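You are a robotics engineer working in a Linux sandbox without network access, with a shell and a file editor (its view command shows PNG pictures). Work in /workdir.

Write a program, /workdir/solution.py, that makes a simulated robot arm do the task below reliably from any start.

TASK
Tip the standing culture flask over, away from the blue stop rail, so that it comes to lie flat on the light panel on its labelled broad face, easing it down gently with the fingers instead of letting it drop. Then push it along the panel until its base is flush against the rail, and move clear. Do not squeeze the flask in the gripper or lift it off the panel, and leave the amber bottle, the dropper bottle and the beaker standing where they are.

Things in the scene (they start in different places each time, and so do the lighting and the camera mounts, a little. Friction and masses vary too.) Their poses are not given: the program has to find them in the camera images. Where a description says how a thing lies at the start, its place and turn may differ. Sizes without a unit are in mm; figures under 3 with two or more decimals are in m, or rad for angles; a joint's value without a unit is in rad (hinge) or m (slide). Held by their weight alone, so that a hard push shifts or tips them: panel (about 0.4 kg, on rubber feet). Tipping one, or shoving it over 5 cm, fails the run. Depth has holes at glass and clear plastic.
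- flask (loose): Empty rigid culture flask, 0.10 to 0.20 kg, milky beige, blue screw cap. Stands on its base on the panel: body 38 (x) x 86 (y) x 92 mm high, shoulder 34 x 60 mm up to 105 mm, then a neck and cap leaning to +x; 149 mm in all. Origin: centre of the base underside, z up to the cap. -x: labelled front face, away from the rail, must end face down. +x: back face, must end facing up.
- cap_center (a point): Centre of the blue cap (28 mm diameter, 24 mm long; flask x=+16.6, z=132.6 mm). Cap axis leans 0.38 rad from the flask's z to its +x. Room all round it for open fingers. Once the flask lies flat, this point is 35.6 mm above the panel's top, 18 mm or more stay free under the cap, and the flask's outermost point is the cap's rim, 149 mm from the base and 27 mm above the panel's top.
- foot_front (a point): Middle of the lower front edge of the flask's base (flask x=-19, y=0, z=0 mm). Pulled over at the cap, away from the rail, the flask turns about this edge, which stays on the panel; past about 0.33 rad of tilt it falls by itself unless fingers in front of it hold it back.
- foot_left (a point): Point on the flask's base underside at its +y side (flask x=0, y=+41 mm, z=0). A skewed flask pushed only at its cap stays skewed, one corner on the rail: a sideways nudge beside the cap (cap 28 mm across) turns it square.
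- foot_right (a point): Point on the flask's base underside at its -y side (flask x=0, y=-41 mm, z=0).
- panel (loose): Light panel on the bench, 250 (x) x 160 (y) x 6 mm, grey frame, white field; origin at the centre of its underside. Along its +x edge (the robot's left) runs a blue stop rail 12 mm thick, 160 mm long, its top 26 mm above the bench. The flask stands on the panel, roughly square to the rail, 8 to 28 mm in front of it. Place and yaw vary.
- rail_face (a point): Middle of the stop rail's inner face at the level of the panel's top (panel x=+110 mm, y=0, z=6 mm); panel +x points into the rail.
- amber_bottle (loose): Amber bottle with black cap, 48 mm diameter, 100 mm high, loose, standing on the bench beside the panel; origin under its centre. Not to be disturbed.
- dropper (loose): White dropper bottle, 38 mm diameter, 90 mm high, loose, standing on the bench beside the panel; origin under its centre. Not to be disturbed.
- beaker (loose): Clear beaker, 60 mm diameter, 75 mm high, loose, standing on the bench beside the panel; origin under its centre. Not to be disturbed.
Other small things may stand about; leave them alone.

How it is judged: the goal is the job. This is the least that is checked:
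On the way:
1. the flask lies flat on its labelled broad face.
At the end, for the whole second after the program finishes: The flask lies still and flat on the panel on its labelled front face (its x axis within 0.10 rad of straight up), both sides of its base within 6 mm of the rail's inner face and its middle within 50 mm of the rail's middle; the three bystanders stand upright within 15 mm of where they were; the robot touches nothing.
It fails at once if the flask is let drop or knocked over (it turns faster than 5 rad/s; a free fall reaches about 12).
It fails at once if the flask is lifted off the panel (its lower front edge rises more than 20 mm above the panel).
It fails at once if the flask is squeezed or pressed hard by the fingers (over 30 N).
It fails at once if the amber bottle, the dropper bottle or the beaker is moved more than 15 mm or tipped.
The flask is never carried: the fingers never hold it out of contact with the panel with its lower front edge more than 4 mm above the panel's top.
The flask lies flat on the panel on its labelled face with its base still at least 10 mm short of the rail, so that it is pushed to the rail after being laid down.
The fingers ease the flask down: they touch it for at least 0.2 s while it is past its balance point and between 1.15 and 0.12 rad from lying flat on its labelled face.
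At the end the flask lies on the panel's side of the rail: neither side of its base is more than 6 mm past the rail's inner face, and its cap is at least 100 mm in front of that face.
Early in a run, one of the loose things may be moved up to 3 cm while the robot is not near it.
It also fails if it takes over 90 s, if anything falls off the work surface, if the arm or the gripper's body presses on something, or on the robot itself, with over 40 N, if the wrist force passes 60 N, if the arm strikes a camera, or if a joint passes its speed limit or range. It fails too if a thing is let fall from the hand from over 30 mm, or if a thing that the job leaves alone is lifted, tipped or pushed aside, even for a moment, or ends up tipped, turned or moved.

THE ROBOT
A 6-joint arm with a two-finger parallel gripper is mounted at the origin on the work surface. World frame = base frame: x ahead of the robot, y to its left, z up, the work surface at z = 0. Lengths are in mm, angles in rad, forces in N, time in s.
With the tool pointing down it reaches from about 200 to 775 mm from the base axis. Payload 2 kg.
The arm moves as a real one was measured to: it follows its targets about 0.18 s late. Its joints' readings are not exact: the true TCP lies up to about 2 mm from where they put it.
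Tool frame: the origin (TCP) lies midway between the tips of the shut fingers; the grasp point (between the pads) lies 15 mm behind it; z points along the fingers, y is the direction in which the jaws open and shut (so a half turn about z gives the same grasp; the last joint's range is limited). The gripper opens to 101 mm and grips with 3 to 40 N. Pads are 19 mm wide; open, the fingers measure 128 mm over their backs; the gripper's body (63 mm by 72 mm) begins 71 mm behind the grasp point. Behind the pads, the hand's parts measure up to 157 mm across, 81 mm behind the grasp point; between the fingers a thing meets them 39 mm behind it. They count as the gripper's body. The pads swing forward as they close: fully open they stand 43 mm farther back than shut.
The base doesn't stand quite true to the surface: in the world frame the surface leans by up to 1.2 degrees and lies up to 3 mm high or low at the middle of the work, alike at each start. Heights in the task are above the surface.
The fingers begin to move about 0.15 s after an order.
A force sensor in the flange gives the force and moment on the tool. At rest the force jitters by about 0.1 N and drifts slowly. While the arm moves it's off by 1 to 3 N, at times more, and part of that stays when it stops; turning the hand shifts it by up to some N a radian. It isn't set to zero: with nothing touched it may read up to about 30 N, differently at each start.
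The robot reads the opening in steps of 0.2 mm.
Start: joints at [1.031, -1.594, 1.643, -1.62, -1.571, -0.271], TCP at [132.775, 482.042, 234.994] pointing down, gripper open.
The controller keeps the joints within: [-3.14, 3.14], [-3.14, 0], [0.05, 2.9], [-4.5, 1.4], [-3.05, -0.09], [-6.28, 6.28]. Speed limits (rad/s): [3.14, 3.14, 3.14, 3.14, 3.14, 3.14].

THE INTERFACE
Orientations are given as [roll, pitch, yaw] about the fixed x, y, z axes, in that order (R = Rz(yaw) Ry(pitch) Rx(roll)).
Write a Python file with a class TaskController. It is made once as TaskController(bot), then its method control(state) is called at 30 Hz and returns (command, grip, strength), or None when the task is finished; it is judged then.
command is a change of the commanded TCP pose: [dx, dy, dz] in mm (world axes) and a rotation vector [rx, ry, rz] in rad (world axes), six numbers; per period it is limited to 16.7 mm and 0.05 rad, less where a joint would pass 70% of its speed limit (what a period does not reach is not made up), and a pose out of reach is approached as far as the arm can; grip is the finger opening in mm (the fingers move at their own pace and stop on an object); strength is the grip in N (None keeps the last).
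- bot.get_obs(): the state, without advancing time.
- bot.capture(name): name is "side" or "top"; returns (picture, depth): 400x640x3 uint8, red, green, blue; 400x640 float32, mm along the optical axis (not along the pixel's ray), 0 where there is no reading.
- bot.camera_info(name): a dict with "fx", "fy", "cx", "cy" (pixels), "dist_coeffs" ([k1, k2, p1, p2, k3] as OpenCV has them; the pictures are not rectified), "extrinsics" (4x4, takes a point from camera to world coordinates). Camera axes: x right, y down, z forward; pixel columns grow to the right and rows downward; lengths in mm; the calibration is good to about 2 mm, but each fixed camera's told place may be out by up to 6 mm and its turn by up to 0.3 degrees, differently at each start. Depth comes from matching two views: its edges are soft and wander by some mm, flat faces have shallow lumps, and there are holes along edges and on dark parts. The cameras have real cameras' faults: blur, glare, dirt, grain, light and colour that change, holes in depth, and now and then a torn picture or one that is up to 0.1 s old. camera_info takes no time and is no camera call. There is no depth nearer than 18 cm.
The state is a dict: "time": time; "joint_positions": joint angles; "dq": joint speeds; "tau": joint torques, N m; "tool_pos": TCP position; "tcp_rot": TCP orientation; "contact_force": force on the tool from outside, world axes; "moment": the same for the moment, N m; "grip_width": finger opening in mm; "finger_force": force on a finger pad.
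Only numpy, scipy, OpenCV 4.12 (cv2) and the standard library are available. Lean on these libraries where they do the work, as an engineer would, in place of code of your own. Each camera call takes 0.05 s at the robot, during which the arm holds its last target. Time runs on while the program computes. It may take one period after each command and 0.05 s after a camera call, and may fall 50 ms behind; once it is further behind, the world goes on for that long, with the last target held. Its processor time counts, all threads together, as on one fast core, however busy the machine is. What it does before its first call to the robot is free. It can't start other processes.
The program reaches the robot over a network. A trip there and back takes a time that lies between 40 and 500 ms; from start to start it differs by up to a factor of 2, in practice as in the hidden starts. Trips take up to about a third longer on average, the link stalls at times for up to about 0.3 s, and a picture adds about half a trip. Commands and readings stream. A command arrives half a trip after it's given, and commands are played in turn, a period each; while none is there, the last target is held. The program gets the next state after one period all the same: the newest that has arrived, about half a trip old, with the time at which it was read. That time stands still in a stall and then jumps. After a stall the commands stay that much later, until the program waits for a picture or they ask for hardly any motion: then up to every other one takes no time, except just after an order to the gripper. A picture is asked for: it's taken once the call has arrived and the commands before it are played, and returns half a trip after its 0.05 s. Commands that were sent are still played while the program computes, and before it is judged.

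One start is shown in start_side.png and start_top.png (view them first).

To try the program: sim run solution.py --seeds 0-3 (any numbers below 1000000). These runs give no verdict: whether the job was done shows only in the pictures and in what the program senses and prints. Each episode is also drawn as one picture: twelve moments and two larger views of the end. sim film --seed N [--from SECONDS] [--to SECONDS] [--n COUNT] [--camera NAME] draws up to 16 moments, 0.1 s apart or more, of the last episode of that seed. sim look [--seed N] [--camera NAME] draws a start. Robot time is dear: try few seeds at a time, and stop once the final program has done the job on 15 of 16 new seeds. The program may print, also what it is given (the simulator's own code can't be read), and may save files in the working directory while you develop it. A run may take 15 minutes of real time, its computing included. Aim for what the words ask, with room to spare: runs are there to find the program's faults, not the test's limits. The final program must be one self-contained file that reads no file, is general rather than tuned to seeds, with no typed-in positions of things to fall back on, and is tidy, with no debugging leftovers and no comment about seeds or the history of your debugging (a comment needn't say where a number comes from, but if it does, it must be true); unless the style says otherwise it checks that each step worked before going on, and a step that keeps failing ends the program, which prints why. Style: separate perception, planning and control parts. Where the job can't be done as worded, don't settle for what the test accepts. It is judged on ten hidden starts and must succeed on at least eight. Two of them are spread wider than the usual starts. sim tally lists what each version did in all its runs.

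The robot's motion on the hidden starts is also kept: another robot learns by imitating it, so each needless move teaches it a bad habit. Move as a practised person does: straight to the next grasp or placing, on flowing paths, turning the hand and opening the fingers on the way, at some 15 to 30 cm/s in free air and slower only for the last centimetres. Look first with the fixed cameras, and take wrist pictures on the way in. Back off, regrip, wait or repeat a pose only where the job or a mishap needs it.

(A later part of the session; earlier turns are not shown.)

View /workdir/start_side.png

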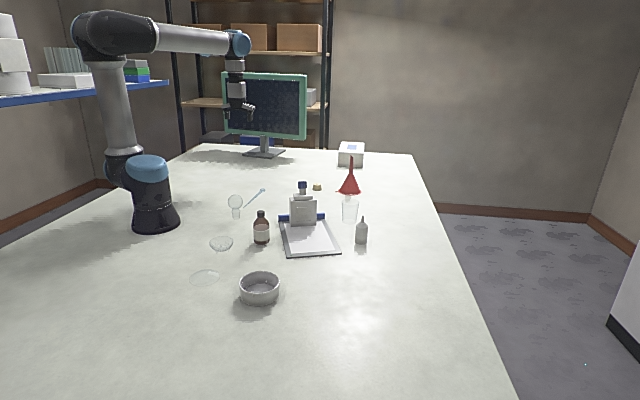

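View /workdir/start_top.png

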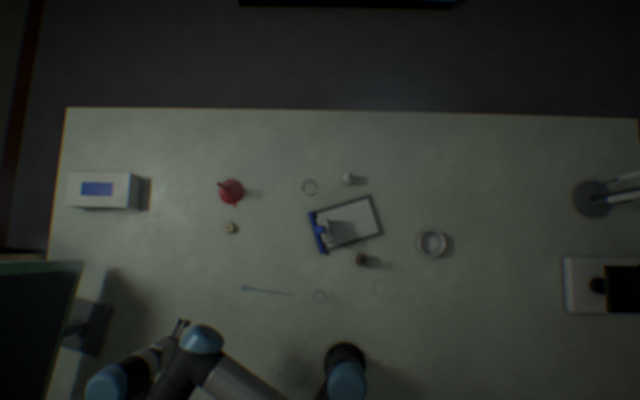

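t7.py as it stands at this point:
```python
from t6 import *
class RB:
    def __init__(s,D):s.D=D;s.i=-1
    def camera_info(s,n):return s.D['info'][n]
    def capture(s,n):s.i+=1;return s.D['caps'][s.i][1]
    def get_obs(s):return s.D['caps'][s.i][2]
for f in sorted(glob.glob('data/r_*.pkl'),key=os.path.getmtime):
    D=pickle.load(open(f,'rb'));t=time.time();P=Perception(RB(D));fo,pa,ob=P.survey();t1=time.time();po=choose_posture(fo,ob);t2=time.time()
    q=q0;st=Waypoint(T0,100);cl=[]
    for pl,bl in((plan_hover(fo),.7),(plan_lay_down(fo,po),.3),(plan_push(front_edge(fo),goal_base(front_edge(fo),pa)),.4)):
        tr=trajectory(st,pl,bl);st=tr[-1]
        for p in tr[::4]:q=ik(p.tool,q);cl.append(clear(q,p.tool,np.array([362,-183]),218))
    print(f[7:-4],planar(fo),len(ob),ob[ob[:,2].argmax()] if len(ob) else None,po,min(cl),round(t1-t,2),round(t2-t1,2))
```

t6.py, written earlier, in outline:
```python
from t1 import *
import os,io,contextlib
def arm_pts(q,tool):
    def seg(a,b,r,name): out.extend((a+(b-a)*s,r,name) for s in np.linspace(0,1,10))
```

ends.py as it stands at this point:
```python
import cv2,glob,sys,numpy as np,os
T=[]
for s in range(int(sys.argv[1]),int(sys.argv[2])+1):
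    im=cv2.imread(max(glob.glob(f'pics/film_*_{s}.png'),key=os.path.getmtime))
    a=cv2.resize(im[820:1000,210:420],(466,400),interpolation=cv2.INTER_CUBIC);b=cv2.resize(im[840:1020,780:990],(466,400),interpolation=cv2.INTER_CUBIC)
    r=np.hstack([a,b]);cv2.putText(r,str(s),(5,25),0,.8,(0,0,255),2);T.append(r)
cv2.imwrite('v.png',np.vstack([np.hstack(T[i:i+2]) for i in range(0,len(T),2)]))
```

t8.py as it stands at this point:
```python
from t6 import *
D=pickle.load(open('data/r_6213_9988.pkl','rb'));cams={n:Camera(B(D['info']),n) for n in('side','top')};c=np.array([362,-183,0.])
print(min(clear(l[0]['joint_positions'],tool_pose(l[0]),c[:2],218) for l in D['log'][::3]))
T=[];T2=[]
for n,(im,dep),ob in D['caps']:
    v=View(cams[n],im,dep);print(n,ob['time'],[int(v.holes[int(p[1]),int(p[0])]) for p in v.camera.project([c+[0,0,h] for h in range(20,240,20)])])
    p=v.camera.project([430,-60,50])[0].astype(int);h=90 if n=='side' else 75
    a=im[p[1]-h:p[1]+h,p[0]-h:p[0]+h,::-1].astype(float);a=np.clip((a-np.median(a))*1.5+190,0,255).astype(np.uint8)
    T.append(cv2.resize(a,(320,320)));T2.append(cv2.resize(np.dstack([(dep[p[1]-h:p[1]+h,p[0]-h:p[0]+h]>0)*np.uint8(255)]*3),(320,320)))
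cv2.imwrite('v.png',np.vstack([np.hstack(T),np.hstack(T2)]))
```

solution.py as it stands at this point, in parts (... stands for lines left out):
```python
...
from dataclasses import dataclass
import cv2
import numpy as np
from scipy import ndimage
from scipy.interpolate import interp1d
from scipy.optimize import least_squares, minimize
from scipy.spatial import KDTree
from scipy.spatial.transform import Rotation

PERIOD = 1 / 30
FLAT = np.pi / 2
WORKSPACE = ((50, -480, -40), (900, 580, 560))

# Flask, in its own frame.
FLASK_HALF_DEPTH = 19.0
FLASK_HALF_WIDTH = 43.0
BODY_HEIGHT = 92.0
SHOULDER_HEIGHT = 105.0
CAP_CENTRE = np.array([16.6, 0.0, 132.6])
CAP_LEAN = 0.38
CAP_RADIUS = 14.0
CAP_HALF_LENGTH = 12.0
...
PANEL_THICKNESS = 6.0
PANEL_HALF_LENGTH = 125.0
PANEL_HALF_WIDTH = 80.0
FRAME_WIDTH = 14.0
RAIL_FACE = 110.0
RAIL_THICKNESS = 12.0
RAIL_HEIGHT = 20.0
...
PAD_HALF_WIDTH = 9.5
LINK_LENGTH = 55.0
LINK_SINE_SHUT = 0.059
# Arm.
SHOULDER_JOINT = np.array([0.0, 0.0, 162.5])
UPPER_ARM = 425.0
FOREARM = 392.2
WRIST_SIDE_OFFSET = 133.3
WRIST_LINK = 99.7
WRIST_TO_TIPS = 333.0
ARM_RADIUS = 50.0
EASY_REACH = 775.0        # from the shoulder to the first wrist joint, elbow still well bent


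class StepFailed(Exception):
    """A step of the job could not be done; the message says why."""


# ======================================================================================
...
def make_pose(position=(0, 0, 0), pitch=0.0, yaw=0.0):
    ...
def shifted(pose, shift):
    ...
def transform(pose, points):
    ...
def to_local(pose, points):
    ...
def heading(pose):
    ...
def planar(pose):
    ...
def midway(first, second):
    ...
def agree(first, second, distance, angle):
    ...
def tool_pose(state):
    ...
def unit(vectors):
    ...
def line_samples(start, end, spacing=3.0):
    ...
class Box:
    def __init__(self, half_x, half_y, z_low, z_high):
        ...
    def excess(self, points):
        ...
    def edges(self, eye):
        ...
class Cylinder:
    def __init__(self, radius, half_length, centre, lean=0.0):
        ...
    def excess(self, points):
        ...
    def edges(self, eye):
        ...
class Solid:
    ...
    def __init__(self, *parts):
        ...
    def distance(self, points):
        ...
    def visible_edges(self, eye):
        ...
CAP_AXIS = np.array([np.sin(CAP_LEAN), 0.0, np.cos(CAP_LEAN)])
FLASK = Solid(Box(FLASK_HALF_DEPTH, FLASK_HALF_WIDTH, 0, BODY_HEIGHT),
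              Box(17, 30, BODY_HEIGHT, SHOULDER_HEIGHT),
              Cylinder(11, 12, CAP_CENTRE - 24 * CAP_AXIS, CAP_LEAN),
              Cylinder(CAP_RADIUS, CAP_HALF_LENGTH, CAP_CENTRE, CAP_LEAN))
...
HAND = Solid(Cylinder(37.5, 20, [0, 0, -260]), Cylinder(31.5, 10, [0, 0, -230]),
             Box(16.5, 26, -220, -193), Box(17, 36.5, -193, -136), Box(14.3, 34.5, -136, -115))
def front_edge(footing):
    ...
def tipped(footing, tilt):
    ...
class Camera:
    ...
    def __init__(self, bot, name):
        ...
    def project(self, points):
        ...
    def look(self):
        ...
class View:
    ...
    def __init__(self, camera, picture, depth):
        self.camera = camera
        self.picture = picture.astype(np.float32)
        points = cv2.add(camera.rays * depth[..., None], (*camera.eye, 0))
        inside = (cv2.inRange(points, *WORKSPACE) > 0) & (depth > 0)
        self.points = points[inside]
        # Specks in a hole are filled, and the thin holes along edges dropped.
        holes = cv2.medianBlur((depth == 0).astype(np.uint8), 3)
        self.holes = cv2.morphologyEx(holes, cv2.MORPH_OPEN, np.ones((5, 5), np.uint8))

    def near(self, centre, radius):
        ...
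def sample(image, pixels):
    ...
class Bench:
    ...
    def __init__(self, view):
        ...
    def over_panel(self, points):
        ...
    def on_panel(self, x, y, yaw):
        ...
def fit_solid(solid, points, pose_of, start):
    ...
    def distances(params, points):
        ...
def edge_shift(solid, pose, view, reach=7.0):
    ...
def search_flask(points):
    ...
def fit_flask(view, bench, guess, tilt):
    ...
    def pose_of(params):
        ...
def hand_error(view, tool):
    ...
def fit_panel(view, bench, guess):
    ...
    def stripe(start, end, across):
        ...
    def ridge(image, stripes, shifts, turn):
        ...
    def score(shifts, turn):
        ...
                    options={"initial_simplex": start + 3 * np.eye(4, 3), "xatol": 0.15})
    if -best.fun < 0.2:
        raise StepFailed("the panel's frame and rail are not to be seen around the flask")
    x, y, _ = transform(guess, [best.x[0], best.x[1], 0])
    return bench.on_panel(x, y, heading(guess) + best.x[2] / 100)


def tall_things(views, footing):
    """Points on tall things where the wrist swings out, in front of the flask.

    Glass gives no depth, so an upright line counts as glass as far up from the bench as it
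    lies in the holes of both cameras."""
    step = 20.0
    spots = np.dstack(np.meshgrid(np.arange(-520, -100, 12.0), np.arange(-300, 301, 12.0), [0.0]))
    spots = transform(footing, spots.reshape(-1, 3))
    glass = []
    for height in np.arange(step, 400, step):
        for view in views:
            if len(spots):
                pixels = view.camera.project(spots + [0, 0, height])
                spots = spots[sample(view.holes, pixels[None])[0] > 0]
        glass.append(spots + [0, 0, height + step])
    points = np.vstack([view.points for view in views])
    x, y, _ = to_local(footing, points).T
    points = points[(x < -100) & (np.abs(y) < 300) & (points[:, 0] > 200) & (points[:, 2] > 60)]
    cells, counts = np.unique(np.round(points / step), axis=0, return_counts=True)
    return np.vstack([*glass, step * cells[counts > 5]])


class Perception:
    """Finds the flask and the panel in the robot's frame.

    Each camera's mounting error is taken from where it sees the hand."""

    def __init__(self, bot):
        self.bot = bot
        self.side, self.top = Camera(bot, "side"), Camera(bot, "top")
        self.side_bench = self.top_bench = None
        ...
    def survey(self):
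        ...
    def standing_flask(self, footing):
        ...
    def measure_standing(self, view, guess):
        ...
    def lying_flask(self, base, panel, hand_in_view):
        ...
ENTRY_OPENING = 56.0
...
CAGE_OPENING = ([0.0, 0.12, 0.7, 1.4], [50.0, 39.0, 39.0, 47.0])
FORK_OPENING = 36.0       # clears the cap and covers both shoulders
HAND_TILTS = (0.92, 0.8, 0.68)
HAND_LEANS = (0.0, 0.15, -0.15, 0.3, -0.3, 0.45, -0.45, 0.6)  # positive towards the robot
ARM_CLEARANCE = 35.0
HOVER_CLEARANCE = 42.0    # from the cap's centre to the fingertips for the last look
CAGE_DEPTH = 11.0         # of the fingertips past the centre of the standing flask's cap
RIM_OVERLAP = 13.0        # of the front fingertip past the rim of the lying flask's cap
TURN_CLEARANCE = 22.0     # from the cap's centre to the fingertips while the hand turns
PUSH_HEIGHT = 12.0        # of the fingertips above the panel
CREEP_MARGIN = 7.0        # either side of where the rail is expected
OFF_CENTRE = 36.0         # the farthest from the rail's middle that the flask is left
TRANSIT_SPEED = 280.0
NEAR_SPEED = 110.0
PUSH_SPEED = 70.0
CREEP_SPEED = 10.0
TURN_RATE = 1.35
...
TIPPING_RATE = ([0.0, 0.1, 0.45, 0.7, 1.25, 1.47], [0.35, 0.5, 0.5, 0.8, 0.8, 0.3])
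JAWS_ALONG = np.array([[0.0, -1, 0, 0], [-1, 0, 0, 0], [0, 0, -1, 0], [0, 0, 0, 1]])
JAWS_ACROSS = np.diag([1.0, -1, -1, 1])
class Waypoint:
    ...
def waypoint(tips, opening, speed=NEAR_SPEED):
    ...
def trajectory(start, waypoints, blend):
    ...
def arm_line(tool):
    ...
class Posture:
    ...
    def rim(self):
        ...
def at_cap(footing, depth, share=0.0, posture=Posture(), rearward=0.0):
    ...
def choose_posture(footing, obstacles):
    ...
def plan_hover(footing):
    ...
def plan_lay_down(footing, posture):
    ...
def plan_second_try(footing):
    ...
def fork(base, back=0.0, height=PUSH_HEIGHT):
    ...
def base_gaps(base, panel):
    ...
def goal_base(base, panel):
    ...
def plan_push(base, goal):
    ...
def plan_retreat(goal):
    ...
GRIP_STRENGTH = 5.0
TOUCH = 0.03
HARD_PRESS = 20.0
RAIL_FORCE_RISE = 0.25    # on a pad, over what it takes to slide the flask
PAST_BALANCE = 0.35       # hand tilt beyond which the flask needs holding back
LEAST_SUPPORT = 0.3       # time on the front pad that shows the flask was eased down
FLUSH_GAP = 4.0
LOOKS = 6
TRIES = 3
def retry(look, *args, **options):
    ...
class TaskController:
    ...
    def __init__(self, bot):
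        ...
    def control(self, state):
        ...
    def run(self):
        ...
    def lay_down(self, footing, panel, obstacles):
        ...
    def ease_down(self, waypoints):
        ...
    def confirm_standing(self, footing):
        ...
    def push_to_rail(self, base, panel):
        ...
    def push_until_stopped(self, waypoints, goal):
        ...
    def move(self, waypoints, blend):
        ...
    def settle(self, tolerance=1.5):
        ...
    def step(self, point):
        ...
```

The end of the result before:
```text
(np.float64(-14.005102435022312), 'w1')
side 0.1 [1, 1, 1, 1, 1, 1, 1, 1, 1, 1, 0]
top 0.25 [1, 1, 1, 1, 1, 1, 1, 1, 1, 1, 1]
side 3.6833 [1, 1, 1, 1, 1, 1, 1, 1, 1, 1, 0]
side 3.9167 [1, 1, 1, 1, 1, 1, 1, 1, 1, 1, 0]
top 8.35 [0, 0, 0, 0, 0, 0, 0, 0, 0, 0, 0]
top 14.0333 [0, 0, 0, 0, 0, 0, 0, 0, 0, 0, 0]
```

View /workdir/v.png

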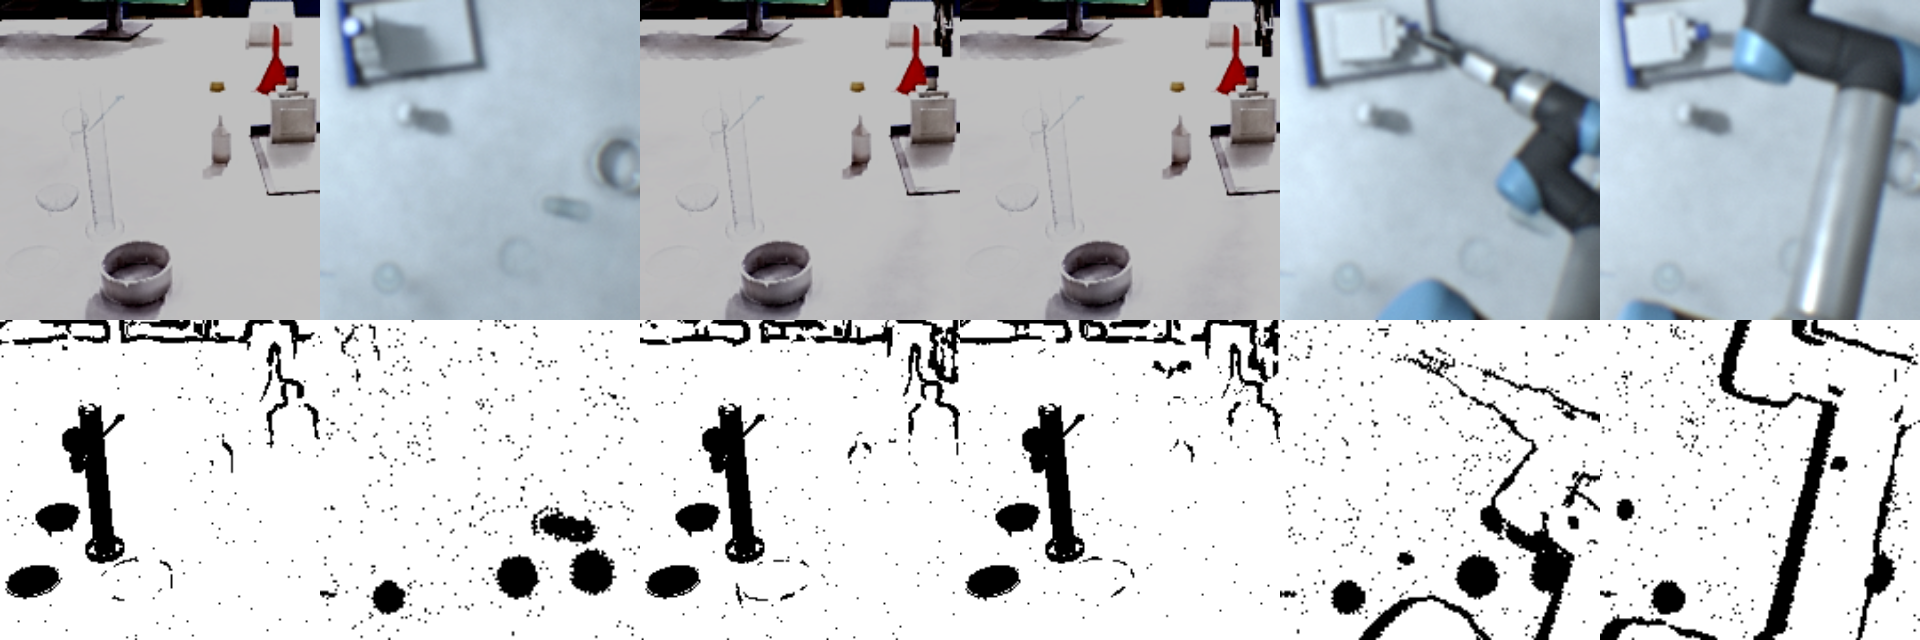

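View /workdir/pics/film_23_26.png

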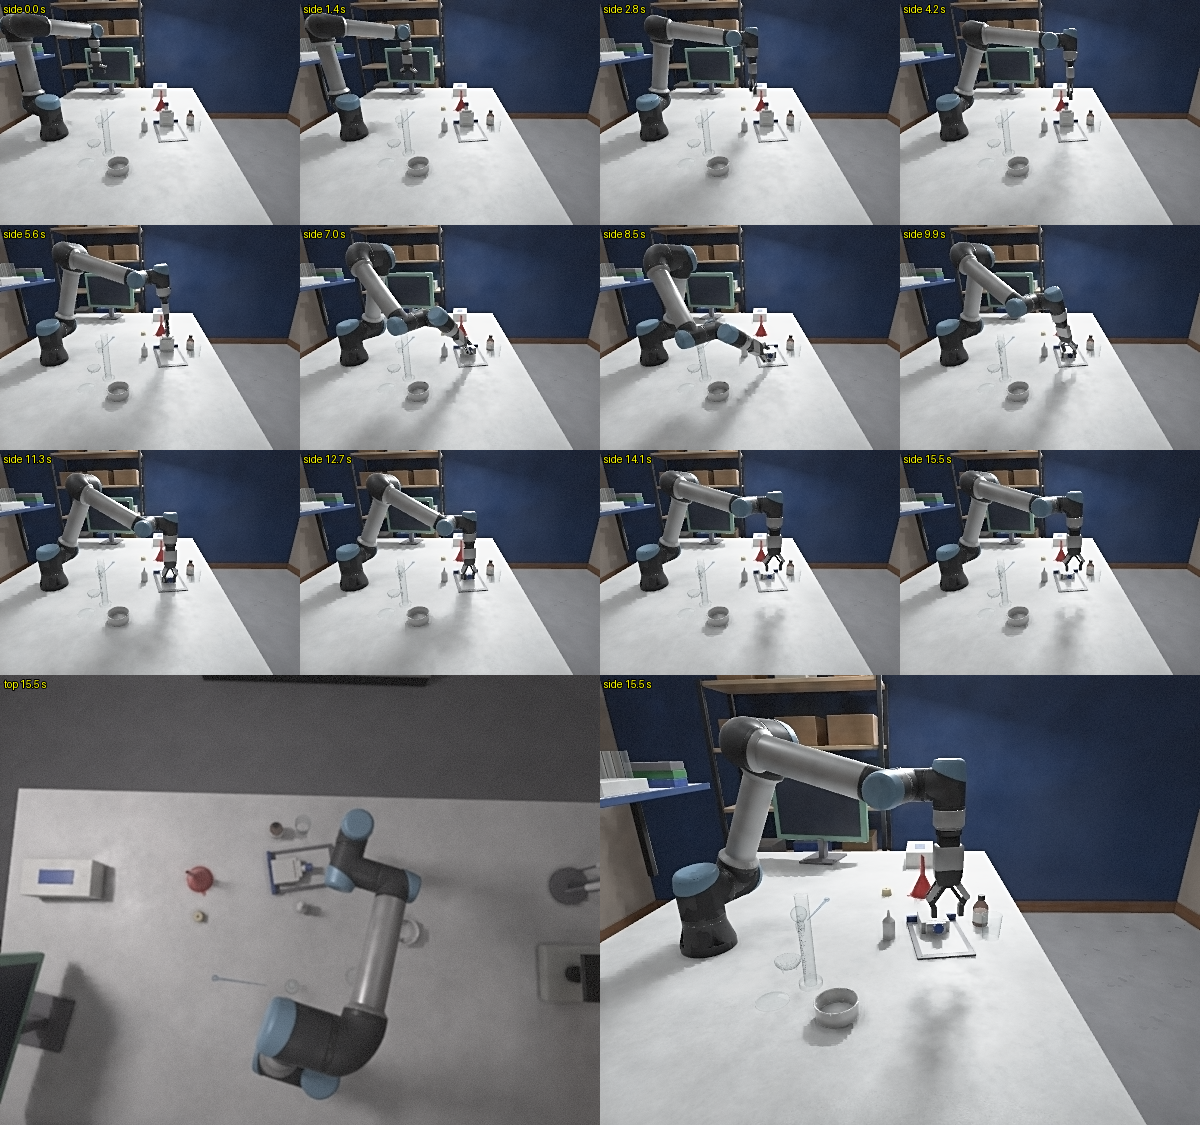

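```bash
cd /workdir; python3 - <<'E'
s=open('solution.py').read()
a=s.index("def tall_things(");b=s.index("class Perception:")
s=s[:a]+'''def tall_things(views, footing):
    """Points on tall things on the side of the flask to which the arm swings out.

    Glass gives no depth, so an upright line counts as glass as far up from the bench as it
    lies in the holes of both cameras."""
    def in_sweep(points):
        return points[(to_local(footing, points)[:, 0] < -60) & (points[:, 0] > BASE_KEEP_OUT)]

    step = 20.0
    (x_low, y_low, _), (x_high, y_high, _) = WORKSPACE
    spots = np.meshgrid(np.arange(x_low, x_high, 10.0), np.arange(y_low, y_high, 10.0), [0.0])
    spots = in_sweep(np.dstack(spots).reshape(-1, 3))
    glass = []
    for height in np.arange(step, 400, step):
        for view in views:
            if len(spots):
                pixels = view.camera.project(spots + [0, 0, height])
                spots = spots[sample(view.holes, pixels[None])[0] > 0]
        glass.append(spots + [0, 0, height + step])
    points = np.vstack([view.points for view in views])
    points = in_sweep(points[(points[:, 2] > 60) & (points[:, 2] < 400)])
    cells, counts = np.unique(np.round(points / step), axis=0, return_counts=True)
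    return np.vstack([*glass, step * cells[counts > 5]])


'''+s[b:]
def rep(a,b):
    global s
    assert s.count(a)==1,a
    s=s.replace(a,b)
rep("ARM_RADIUS = 50.0\n","ARM_RADIUS = 50.0\nBASE_KEEP_OUT = 200.0     # depth points at smaller x may be the arm itself\n")
rep('''        # Specks in a hole are filled, and the thin holes along edges dropped.
''','''        # Specks in a hole are filled and the thin holes along edges dropped. The rest grow by
        # a pixel, as the cameras' mounts are not exactly as told.
''')
rep("cv2.morphologyEx(holes, cv2.MORPH_OPEN, np.ones((5, 5), np.uint8))","cv2.dilate(cv2.erode(holes, None, iterations=2), None, iterations=3)")
rep("WORKSPACE = ((50, -480, -40)","WORKSPACE = ((50, -600, -40)")
open('solution.py','w').write(s)
E
python3 t7.py | sed 's/np.float64//g'
cat > t9.py <<'E'
from t7 import RB
from t6 import *
D=pickle.load(open('data/r_6213_9988.pkl','rb'));ob=Perception(RB(D)).survey()[2];c=np.array([362,-183]);ob=ob[np.linalg.norm(ob[:,:2]-c,axis=1)<90]
rng=np.random.default_rng(0);R=[]
while len(R)<150:
    pc=rng.uniform([400,-150],[700,220]);yaw=np.pi/2+rng.uniform(-.5,.5)
    if np.linalg.norm(pc-c)<295: continue
    pa=make_pose([*pc,3],yaw=yaw);fo=pa@make_pose([73,rng.uniform(-25,25),0],yaw=rng.uniform(-.12,.12))
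    try: po=choose_posture(fo,ob)
    except StepFailed: print('FAIL',planar(fo));R.append((np.nan,0,0));continue
    q=q0;st=Waypoint(T0,100);cl=[];el=[];g=goal_base(front_edge(fo),pa)
    for pl,bl in((plan_hover(fo),.7),(plan_lay_down(fo,po),.3),(plan_push(front_edge(fo),g),.4),(plan_retreat(g),.25)):
        tr=trajectory(st,pl,bl);st=tr[-1]
        for p in tr[::6]:q=ik(p.tool,q);cl.append(clear(q,p.tool,c,218)[0]);el.append(q[2])
    R.append((min(cl),min(el),abs(po.lean)))
    if min(cl)<30 or min(el)<.5: print(planar(fo),po,round(min(cl)),round(min(el),2))
R=np.array(R);print(np.nanpercentile(R[:,0],[0,5,50]),np.isnan(R[:,0]).sum(),np.unique(R[:,2],return_counts=True))
E
python3 t9.py | grep -v "^6[0-9]*_"
```

```text
6363_9996 [486.38  84.77   1.93] 161 [660.  10. 100.] Posture(tilt=0.92, lean=0.0) ((82.50275501085099), 'w1') 0.75 0.0
6435_10162 [502.31 104.12   1.16] 226 [240.  70. 120.] Posture(tilt=0.92, lean=0.0) ((-40.0), 'w3') 0.66 0.0
6538_9953 [574.78  46.41   1.38] 183 [ 680. -120.  120.] Posture(tilt=0.92, lean=0.0) ((81.41115367119725), 'w1') 0.63 0.0
6232_10076 [589.61 207.97   1.28] 622 [ 360. -200.  240.] Posture(tilt=0.92, lean=-0.3) ((74.21745070168906), 'w1') 0.65 0.02
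6197_9953 [660.61  65.86   1.22] 484 [ 350. -200.  240.] Posture(tilt=0.92, lean=0.0) ((73.4583231173255), 'w2') 0.43 0.0
6279_10171 [545.27  95.57   1.9 ] 142 [730.  10. 100.] Posture(tilt=0.92, lean=0.0) ((106.11121550085971), 'w1') 0.55 0.0
6319_10219 [528.41 -22.46   1.51] 162 [ 650. -170.  140.] Posture(tilt=0.92, lean=0.0) ((80.14800466483013), 'fore') 0.62 0.0
6540_10251 [573.97 -18.89   1.52] 102 [ 380. -100.  100.] Posture(tilt=0.92, lean=0.0) ((88.28960466574057), 'w1') 0.65 0.0
6346_10141 [560.15 230.76   1.25] 482 [ 360. -190.  240.] Posture(tilt=0.92, lean=-0.3) ((42.17905919777026), 'w1') 0.5 0.02
6288_10005 [464.45  50.49   1.22] 82 [ 260. -150.   60.] Posture(tilt=0.92, lean=0.0) ((-36.150968247614074), 'hand') 0.64 0.0
6253_10237 [469.31 126.45   1.64] 95 [600.   0.  80.] Posture(tilt=0.92, lean=0.0) ((71.60606583543623), 'w3') 0.66 0.0
6336_10131 [522.84  59.7    1.76] 236 [710. -70. 140.] Posture(tilt=0.92, lean=0.0) ((82.66398517839366), 'w1') 0.57 0.0
6209_10179 [661.34  58.32   1.22] 476 [ 350. -210.  240.] Posture(tilt=0.92, lean=0.0) ((75.55404807853212), 'w2') 0.43 0.0
6251_10040 [453.66 236.36   1.31] 1214 [ 360. -200.  240.] Posture(tilt=0.8, lean=-0.45) ((49.83479293619435), 'w1') 0.51 0.03
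6542_9988 [629.33  57.76   1.56] 355 [ 360. -210.  240.] Posture(tilt=0.92, lean=0.0) ((120.65920290249719), 'w1') 0.67 0.0
6403_10135 [564.15 -26.94   1.49] 211 [ 680. -170.  120.] Posture(tilt=0.92, lean=0.0) ((84.28431525186015), 'w1') 0.69 0.0
6213_9988 [646.29 144.67   1.73] 341 [ 350. -200.  240.] Posture(tilt=0.92, lean=0.0) ((134.9768231284126), 'fore') 0.63 0.0
6159_10154 [534.55 120.73   1.39] 178 [250.  60. 120.] Posture(tilt=0.92, lean=0.0) ((53.320395531185795), 'w2') 0.49 0.0
[40.67 46.22 83.01] 0 (array([0.  , 0.15, 0.3 , 0.45]), array([98, 34, 15,  3]))
```

```bash
cd /workdir; awk 'length>100{print FILENAME": "FNR}' solution.py; sim run solution.py --seeds 700-707 | grep -v "drawn\|printed"; python3 ends.py 700 707; sim tally | tail -1
```

View /workdir/v.png

```text
seed 700: ran (14.72 s, 0.4 s of it while the program computed)
  peaks (forces smoothed over 0.04 s; joint_speed as a share of its limit): {'wrist_N': 2.07, 'joint_speed': 0.21}
    Laid down: rested on the pad for 1.5 s, base 43 mm from the rail.
    Done: rail felt, widest gap seen 0.0 mm.
seed 701: ran (13.75 s, 0.42 s of it while the program computed)
  peaks (forces smoothed over 0.04 s; joint_speed as a share of its limit): {'wrist_N': 2.1, 'joint_speed': 0.23}
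    Laid down: rested on the pad for 1.5 s, base 49 mm from the rail.
    Done: rail felt, widest gap seen 1.0 mm.
seed 702: ran (15.07 s, 0.41 s of it while the program computed)
  peaks (forces smoothed over 0.04 s; joint_speed as a share of its limit): {'wrist_N': 2.11, 'joint_speed': 0.27}
    Laid down: rested on the pad for 1.5 s, base 54 mm from the rail.
    Done: rail felt, widest gap seen 1.3 mm.
seed 703: ran (15.39 s, 0.39 s of it while the program computed)
  peaks (forces smoothed over 0.04 s; joint_speed as a share of its limit): {'wrist_N': 2.19, 'joint_speed': 0.23}
    Laid down: rested on the pad for 1.5 s, base 48 mm from the rail.
    Done: rail felt, widest gap seen 1.9 mm.
seed 704: ran (14.86 s, 0.32 s of it while the program computed)
  peaks (forces smoothed over 0.04 s; joint_speed as a share of its limit): {'wrist_N': 2.14, 'joint_speed': 0.25}
    Laid down: rested on the pad for 1.5 s, base 55 mm from the rail.
    Done: rail felt, widest gap seen 0.2 mm.
seed 705: ran (14.72 s, 0.34 s of it while the program computed)
  peaks (forces smoothed over 0.04 s; joint_speed as a share of its limit): {'wrist_N': 1.9, 'joint_speed': 0.22}
    Laid down: rested on the pad for 1.5 s, base 50 mm from the rail.
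    Done: rail felt, widest gap seen 0.3 mm.
seed 706: ran (14.9 s, 0.39 s of it while the program computed)
  peaks (forces smoothed over 0.04 s; joint_speed as a share of its limit): {'wrist_N': 1.61, 'joint_speed': 0.22}
    Laid down: rested on the pad for 1.5 s, base 45 mm from the rail.
    Done: rail felt, widest gap seen 2.7 mm.
seed 707: ran (15.1 s, 0.39 s of it while the program computed)
  peaks (forces smoothed over 0.04 s; joint_speed as a share of its limit): {'wrist_N': 1.67, 'joint_speed': 0.22}
    Laid down: rested on the pad for 1.5 s, base 56 mm from the rail.
    Done: rail felt, widest gap seen 0.0 mm.
8 run
version 11, solution.py as it stands: 8 runs, on seeds 700-707; peak wrist force 2 N, highest fall 0 mm, largest shift of a thing to be left alone 0 mm
```

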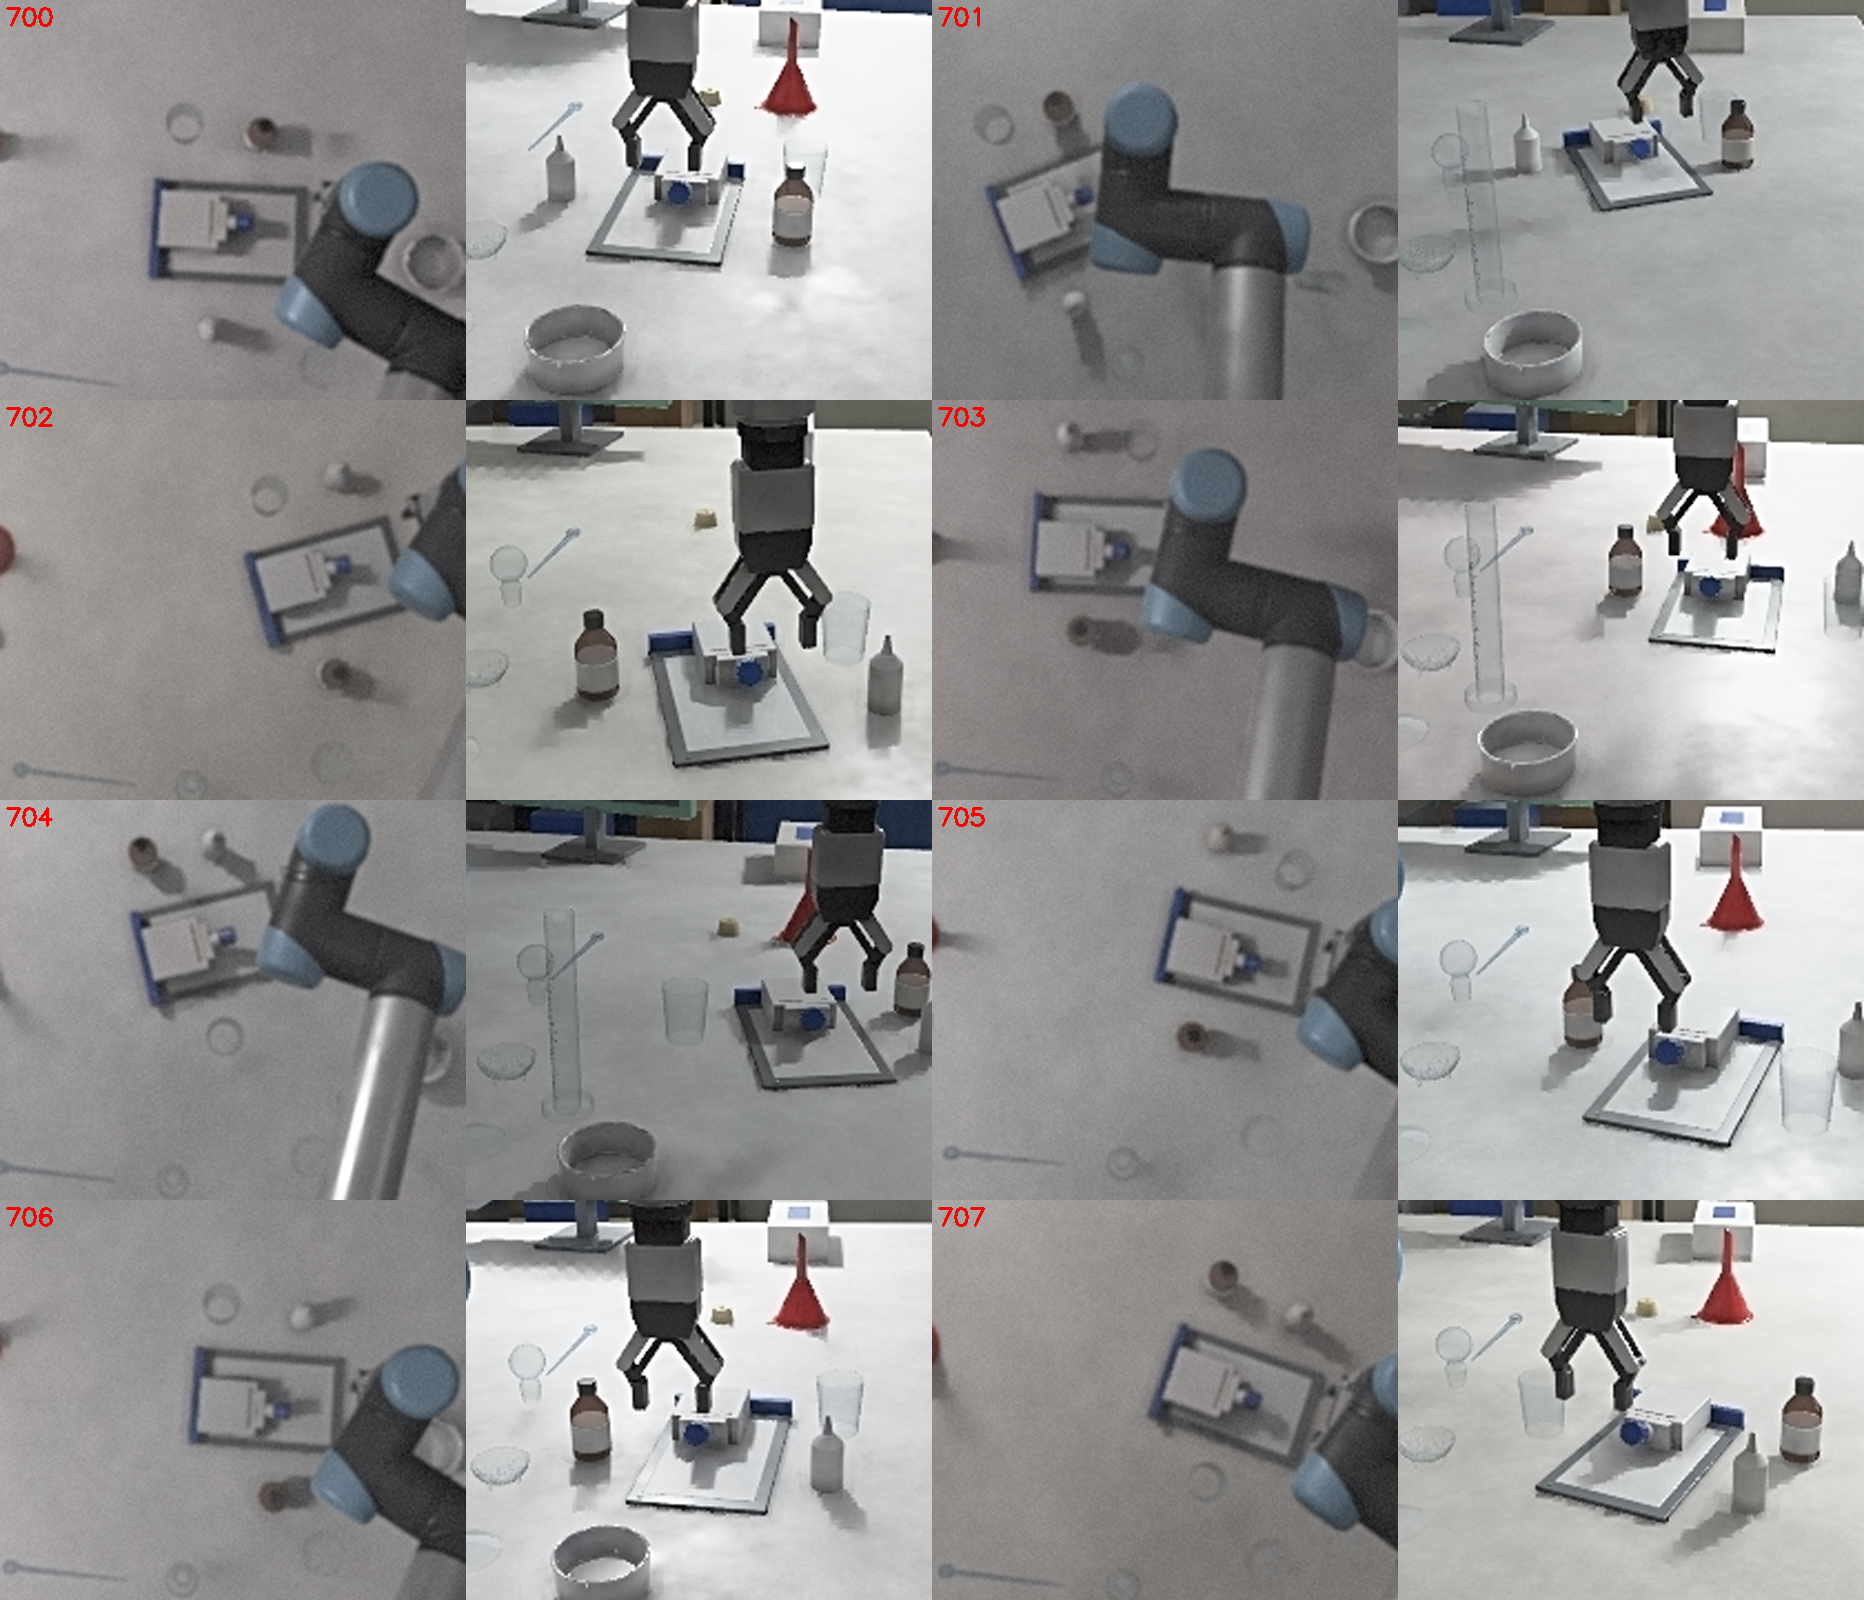

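```bash
cd /workdir; sim run solution.py --seeds 708-715 | grep -v "drawn\|printed"; python3 ends.py 708 715; sim tally | tail -1; grep -n -i "seed\|open(\|pickle\|debug" solution.py
```

View /workdir/v.png

```text
seed 708: ran (14.49 s, 0.35 s of it while the program computed)
  peaks (forces smoothed over 0.04 s; joint_speed as a share of its limit): {'wrist_N': 1.89, 'joint_speed': 0.21}
    Laid down: rested on the pad for 1.5 s, base 57 mm from the rail.
    Done: rail felt, widest gap seen 1.7 mm.
seed 709: ran (15.35 s, 0.36 s of it while the program computed)
  peaks (forces smoothed over 0.04 s; joint_speed as a share of its limit): {'wrist_N': 1.86, 'joint_speed': 0.21}
    Laid down: rested on the pad for 1.5 s, base 46 mm from the rail.
    Done: rail felt, widest gap seen 0.7 mm.
seed 710: ran (15.34 s, 0.38 s of it while the program computed)
  peaks (forces smoothed over 0.04 s; joint_speed as a share of its limit): {'wrist_N': 2.13, 'joint_speed': 0.26}
    Laid down: rested on the pad for 1.6 s, base 44 mm from the rail.
    Done: rail felt, widest gap seen 0.6 mm.
seed 711: ran (15.12 s, 0.3 s of it while the program computed)
  peaks (forces smoothed over 0.04 s; joint_speed as a share of its limit): {'wrist_N': 2.39, 'joint_speed': 0.26}
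    Laid down: rested on the pad for 1.5 s, base 59 mm from the rail.
    Done: rail felt, widest gap seen 0.9 mm.
seed 712: ran (15.51 s, 0.39 s of it while the program computed)
  peaks (forces smoothed over 0.04 s; joint_speed as a share of its limit): {'wrist_N': 2.1, 'joint_speed': 0.26}
    Laid down: rested on the pad for 1.5 s, base 55 mm from the rail.
    Done: rail felt, widest gap seen 1.5 mm.
seed 713: ran (15.15 s, 0.38 s of it while the program computed)
  peaks (forces smoothed over 0.04 s; joint_speed as a share of its limit): {'wrist_N': 1.96, 'joint_speed': 0.21}
    Laid down: rested on the pad for 1.5 s, base 50 mm from the rail.
    Done: rail felt, widest gap seen 0.0 mm.
seed 714: ran (15.73 s, 0.38 s of it while the program computed)
  peaks (forces smoothed over 0.04 s; joint_speed as a share of its limit): {'wrist_N': 2.19, 'joint_speed': 0.27}
    Laid down: rested on the pad for 1.5 s, base 58 mm from the rail.
    Done: rail felt, widest gap seen 1.4 mm.
seed 715: ran (15.96 s, 0.31 s of it while the program computed)
  peaks (forces smoothed over 0.04 s; joint_speed as a share of its limit): {'wrist_N': 1.97, 'joint_speed': 0.24}
    Laid down: rested on the pad for 1.5 s, base 61 mm from the rail.
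    Done: rail felt, widest gap seen 2.8 mm.
8 run
version 11, solution.py as it stands: 16 runs, on seeds 700-715; peak wrist force 2 N, highest fall 0 mm, largest shift of a thing to be left alone 0 mm
```

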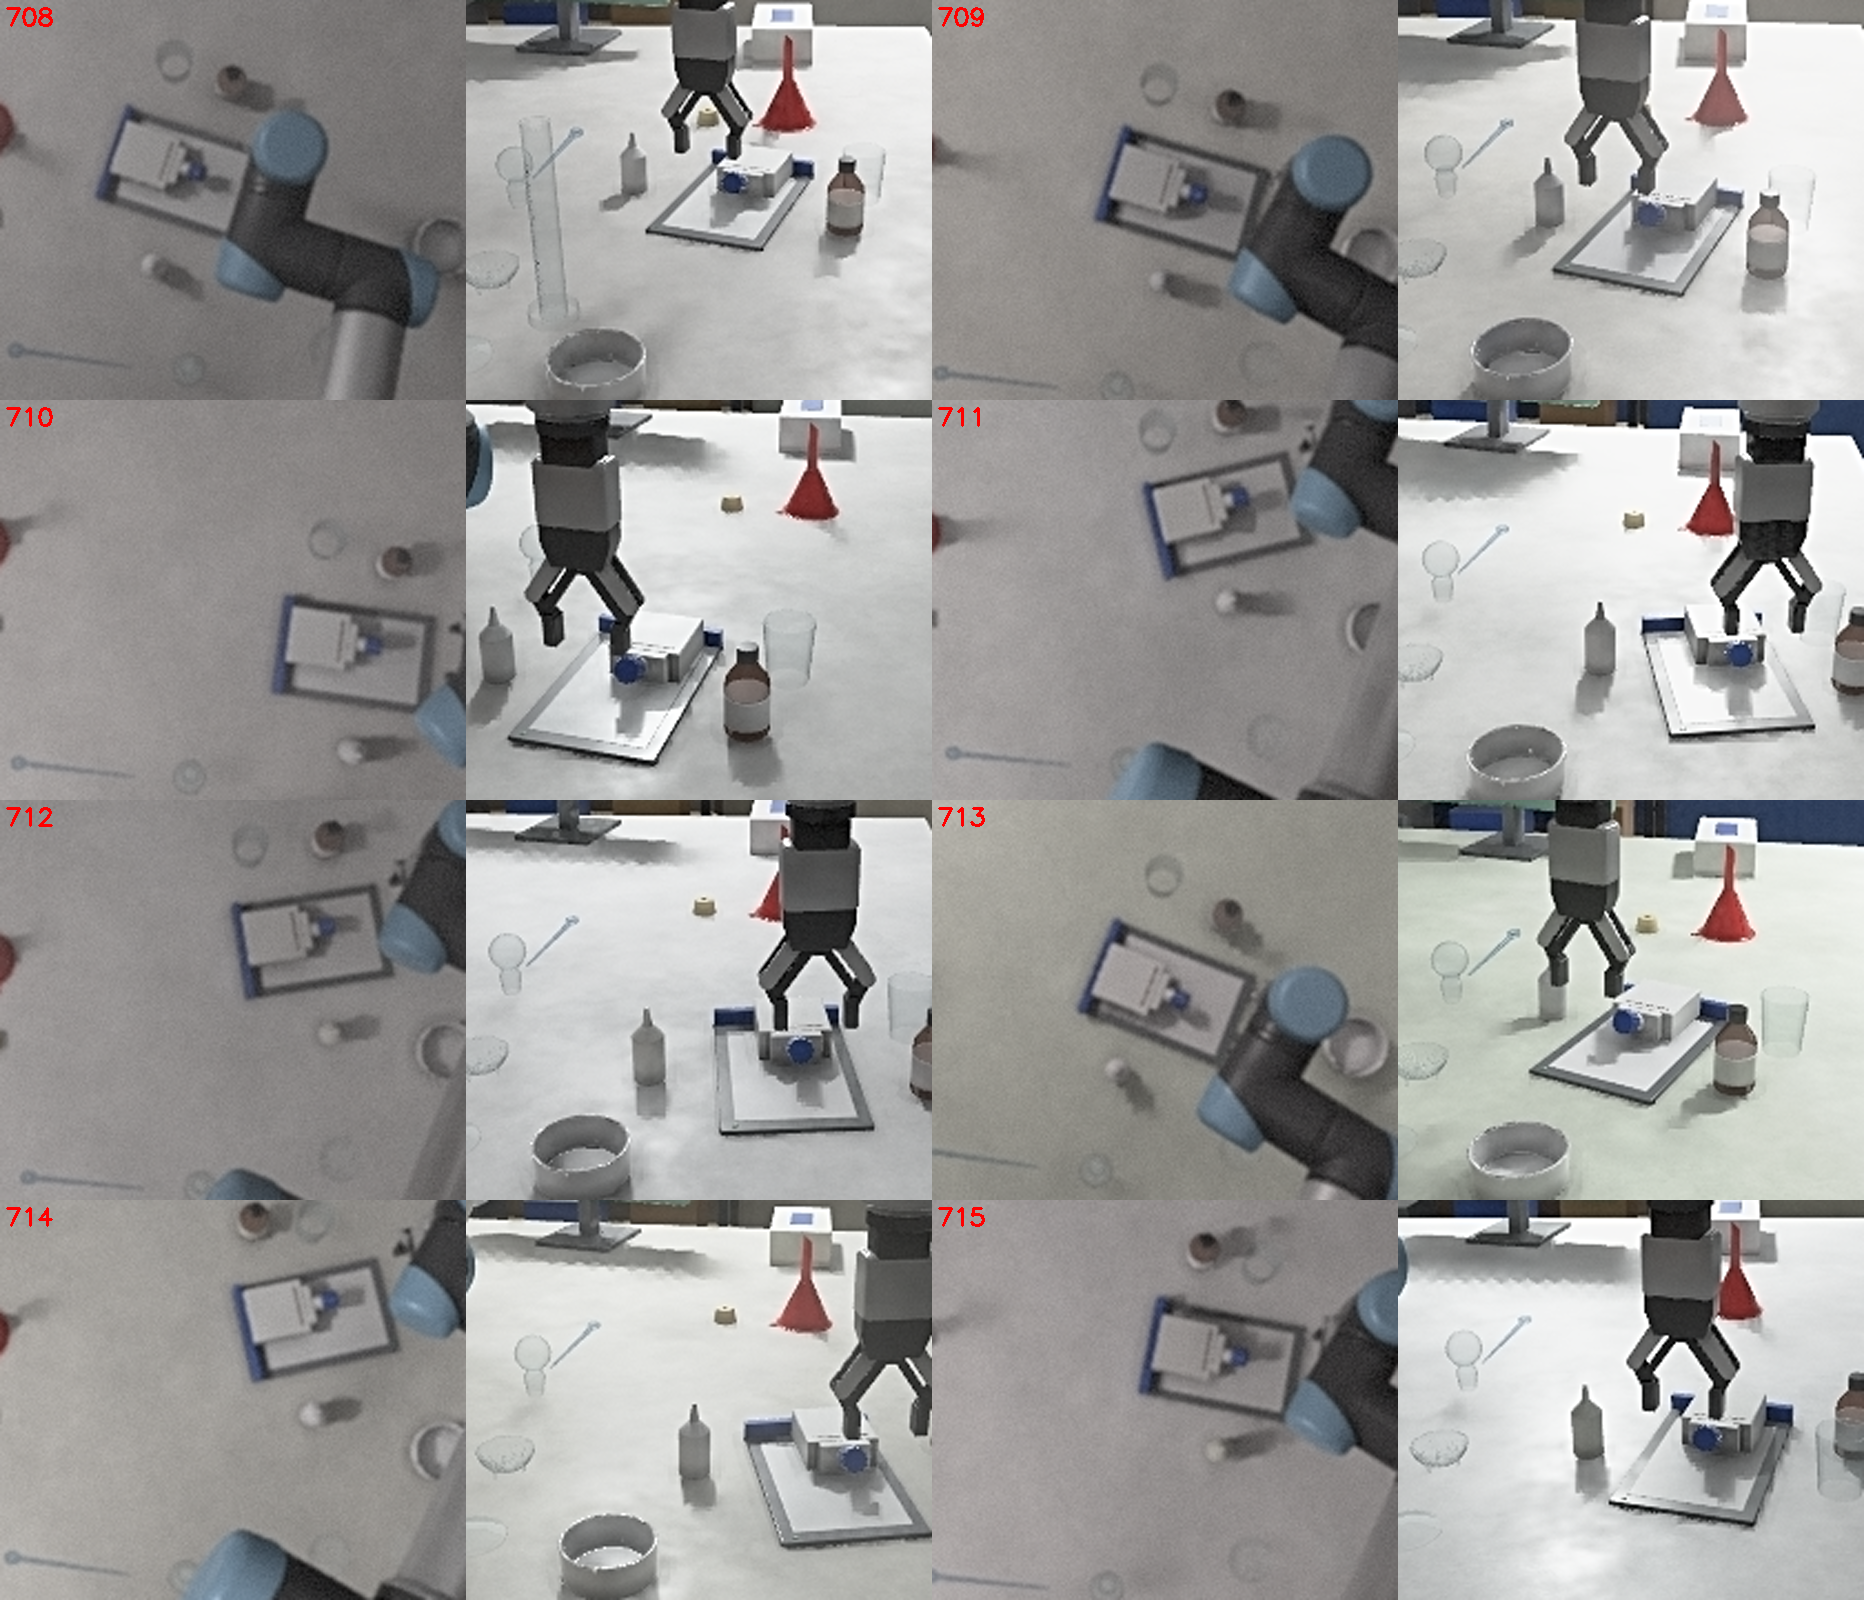

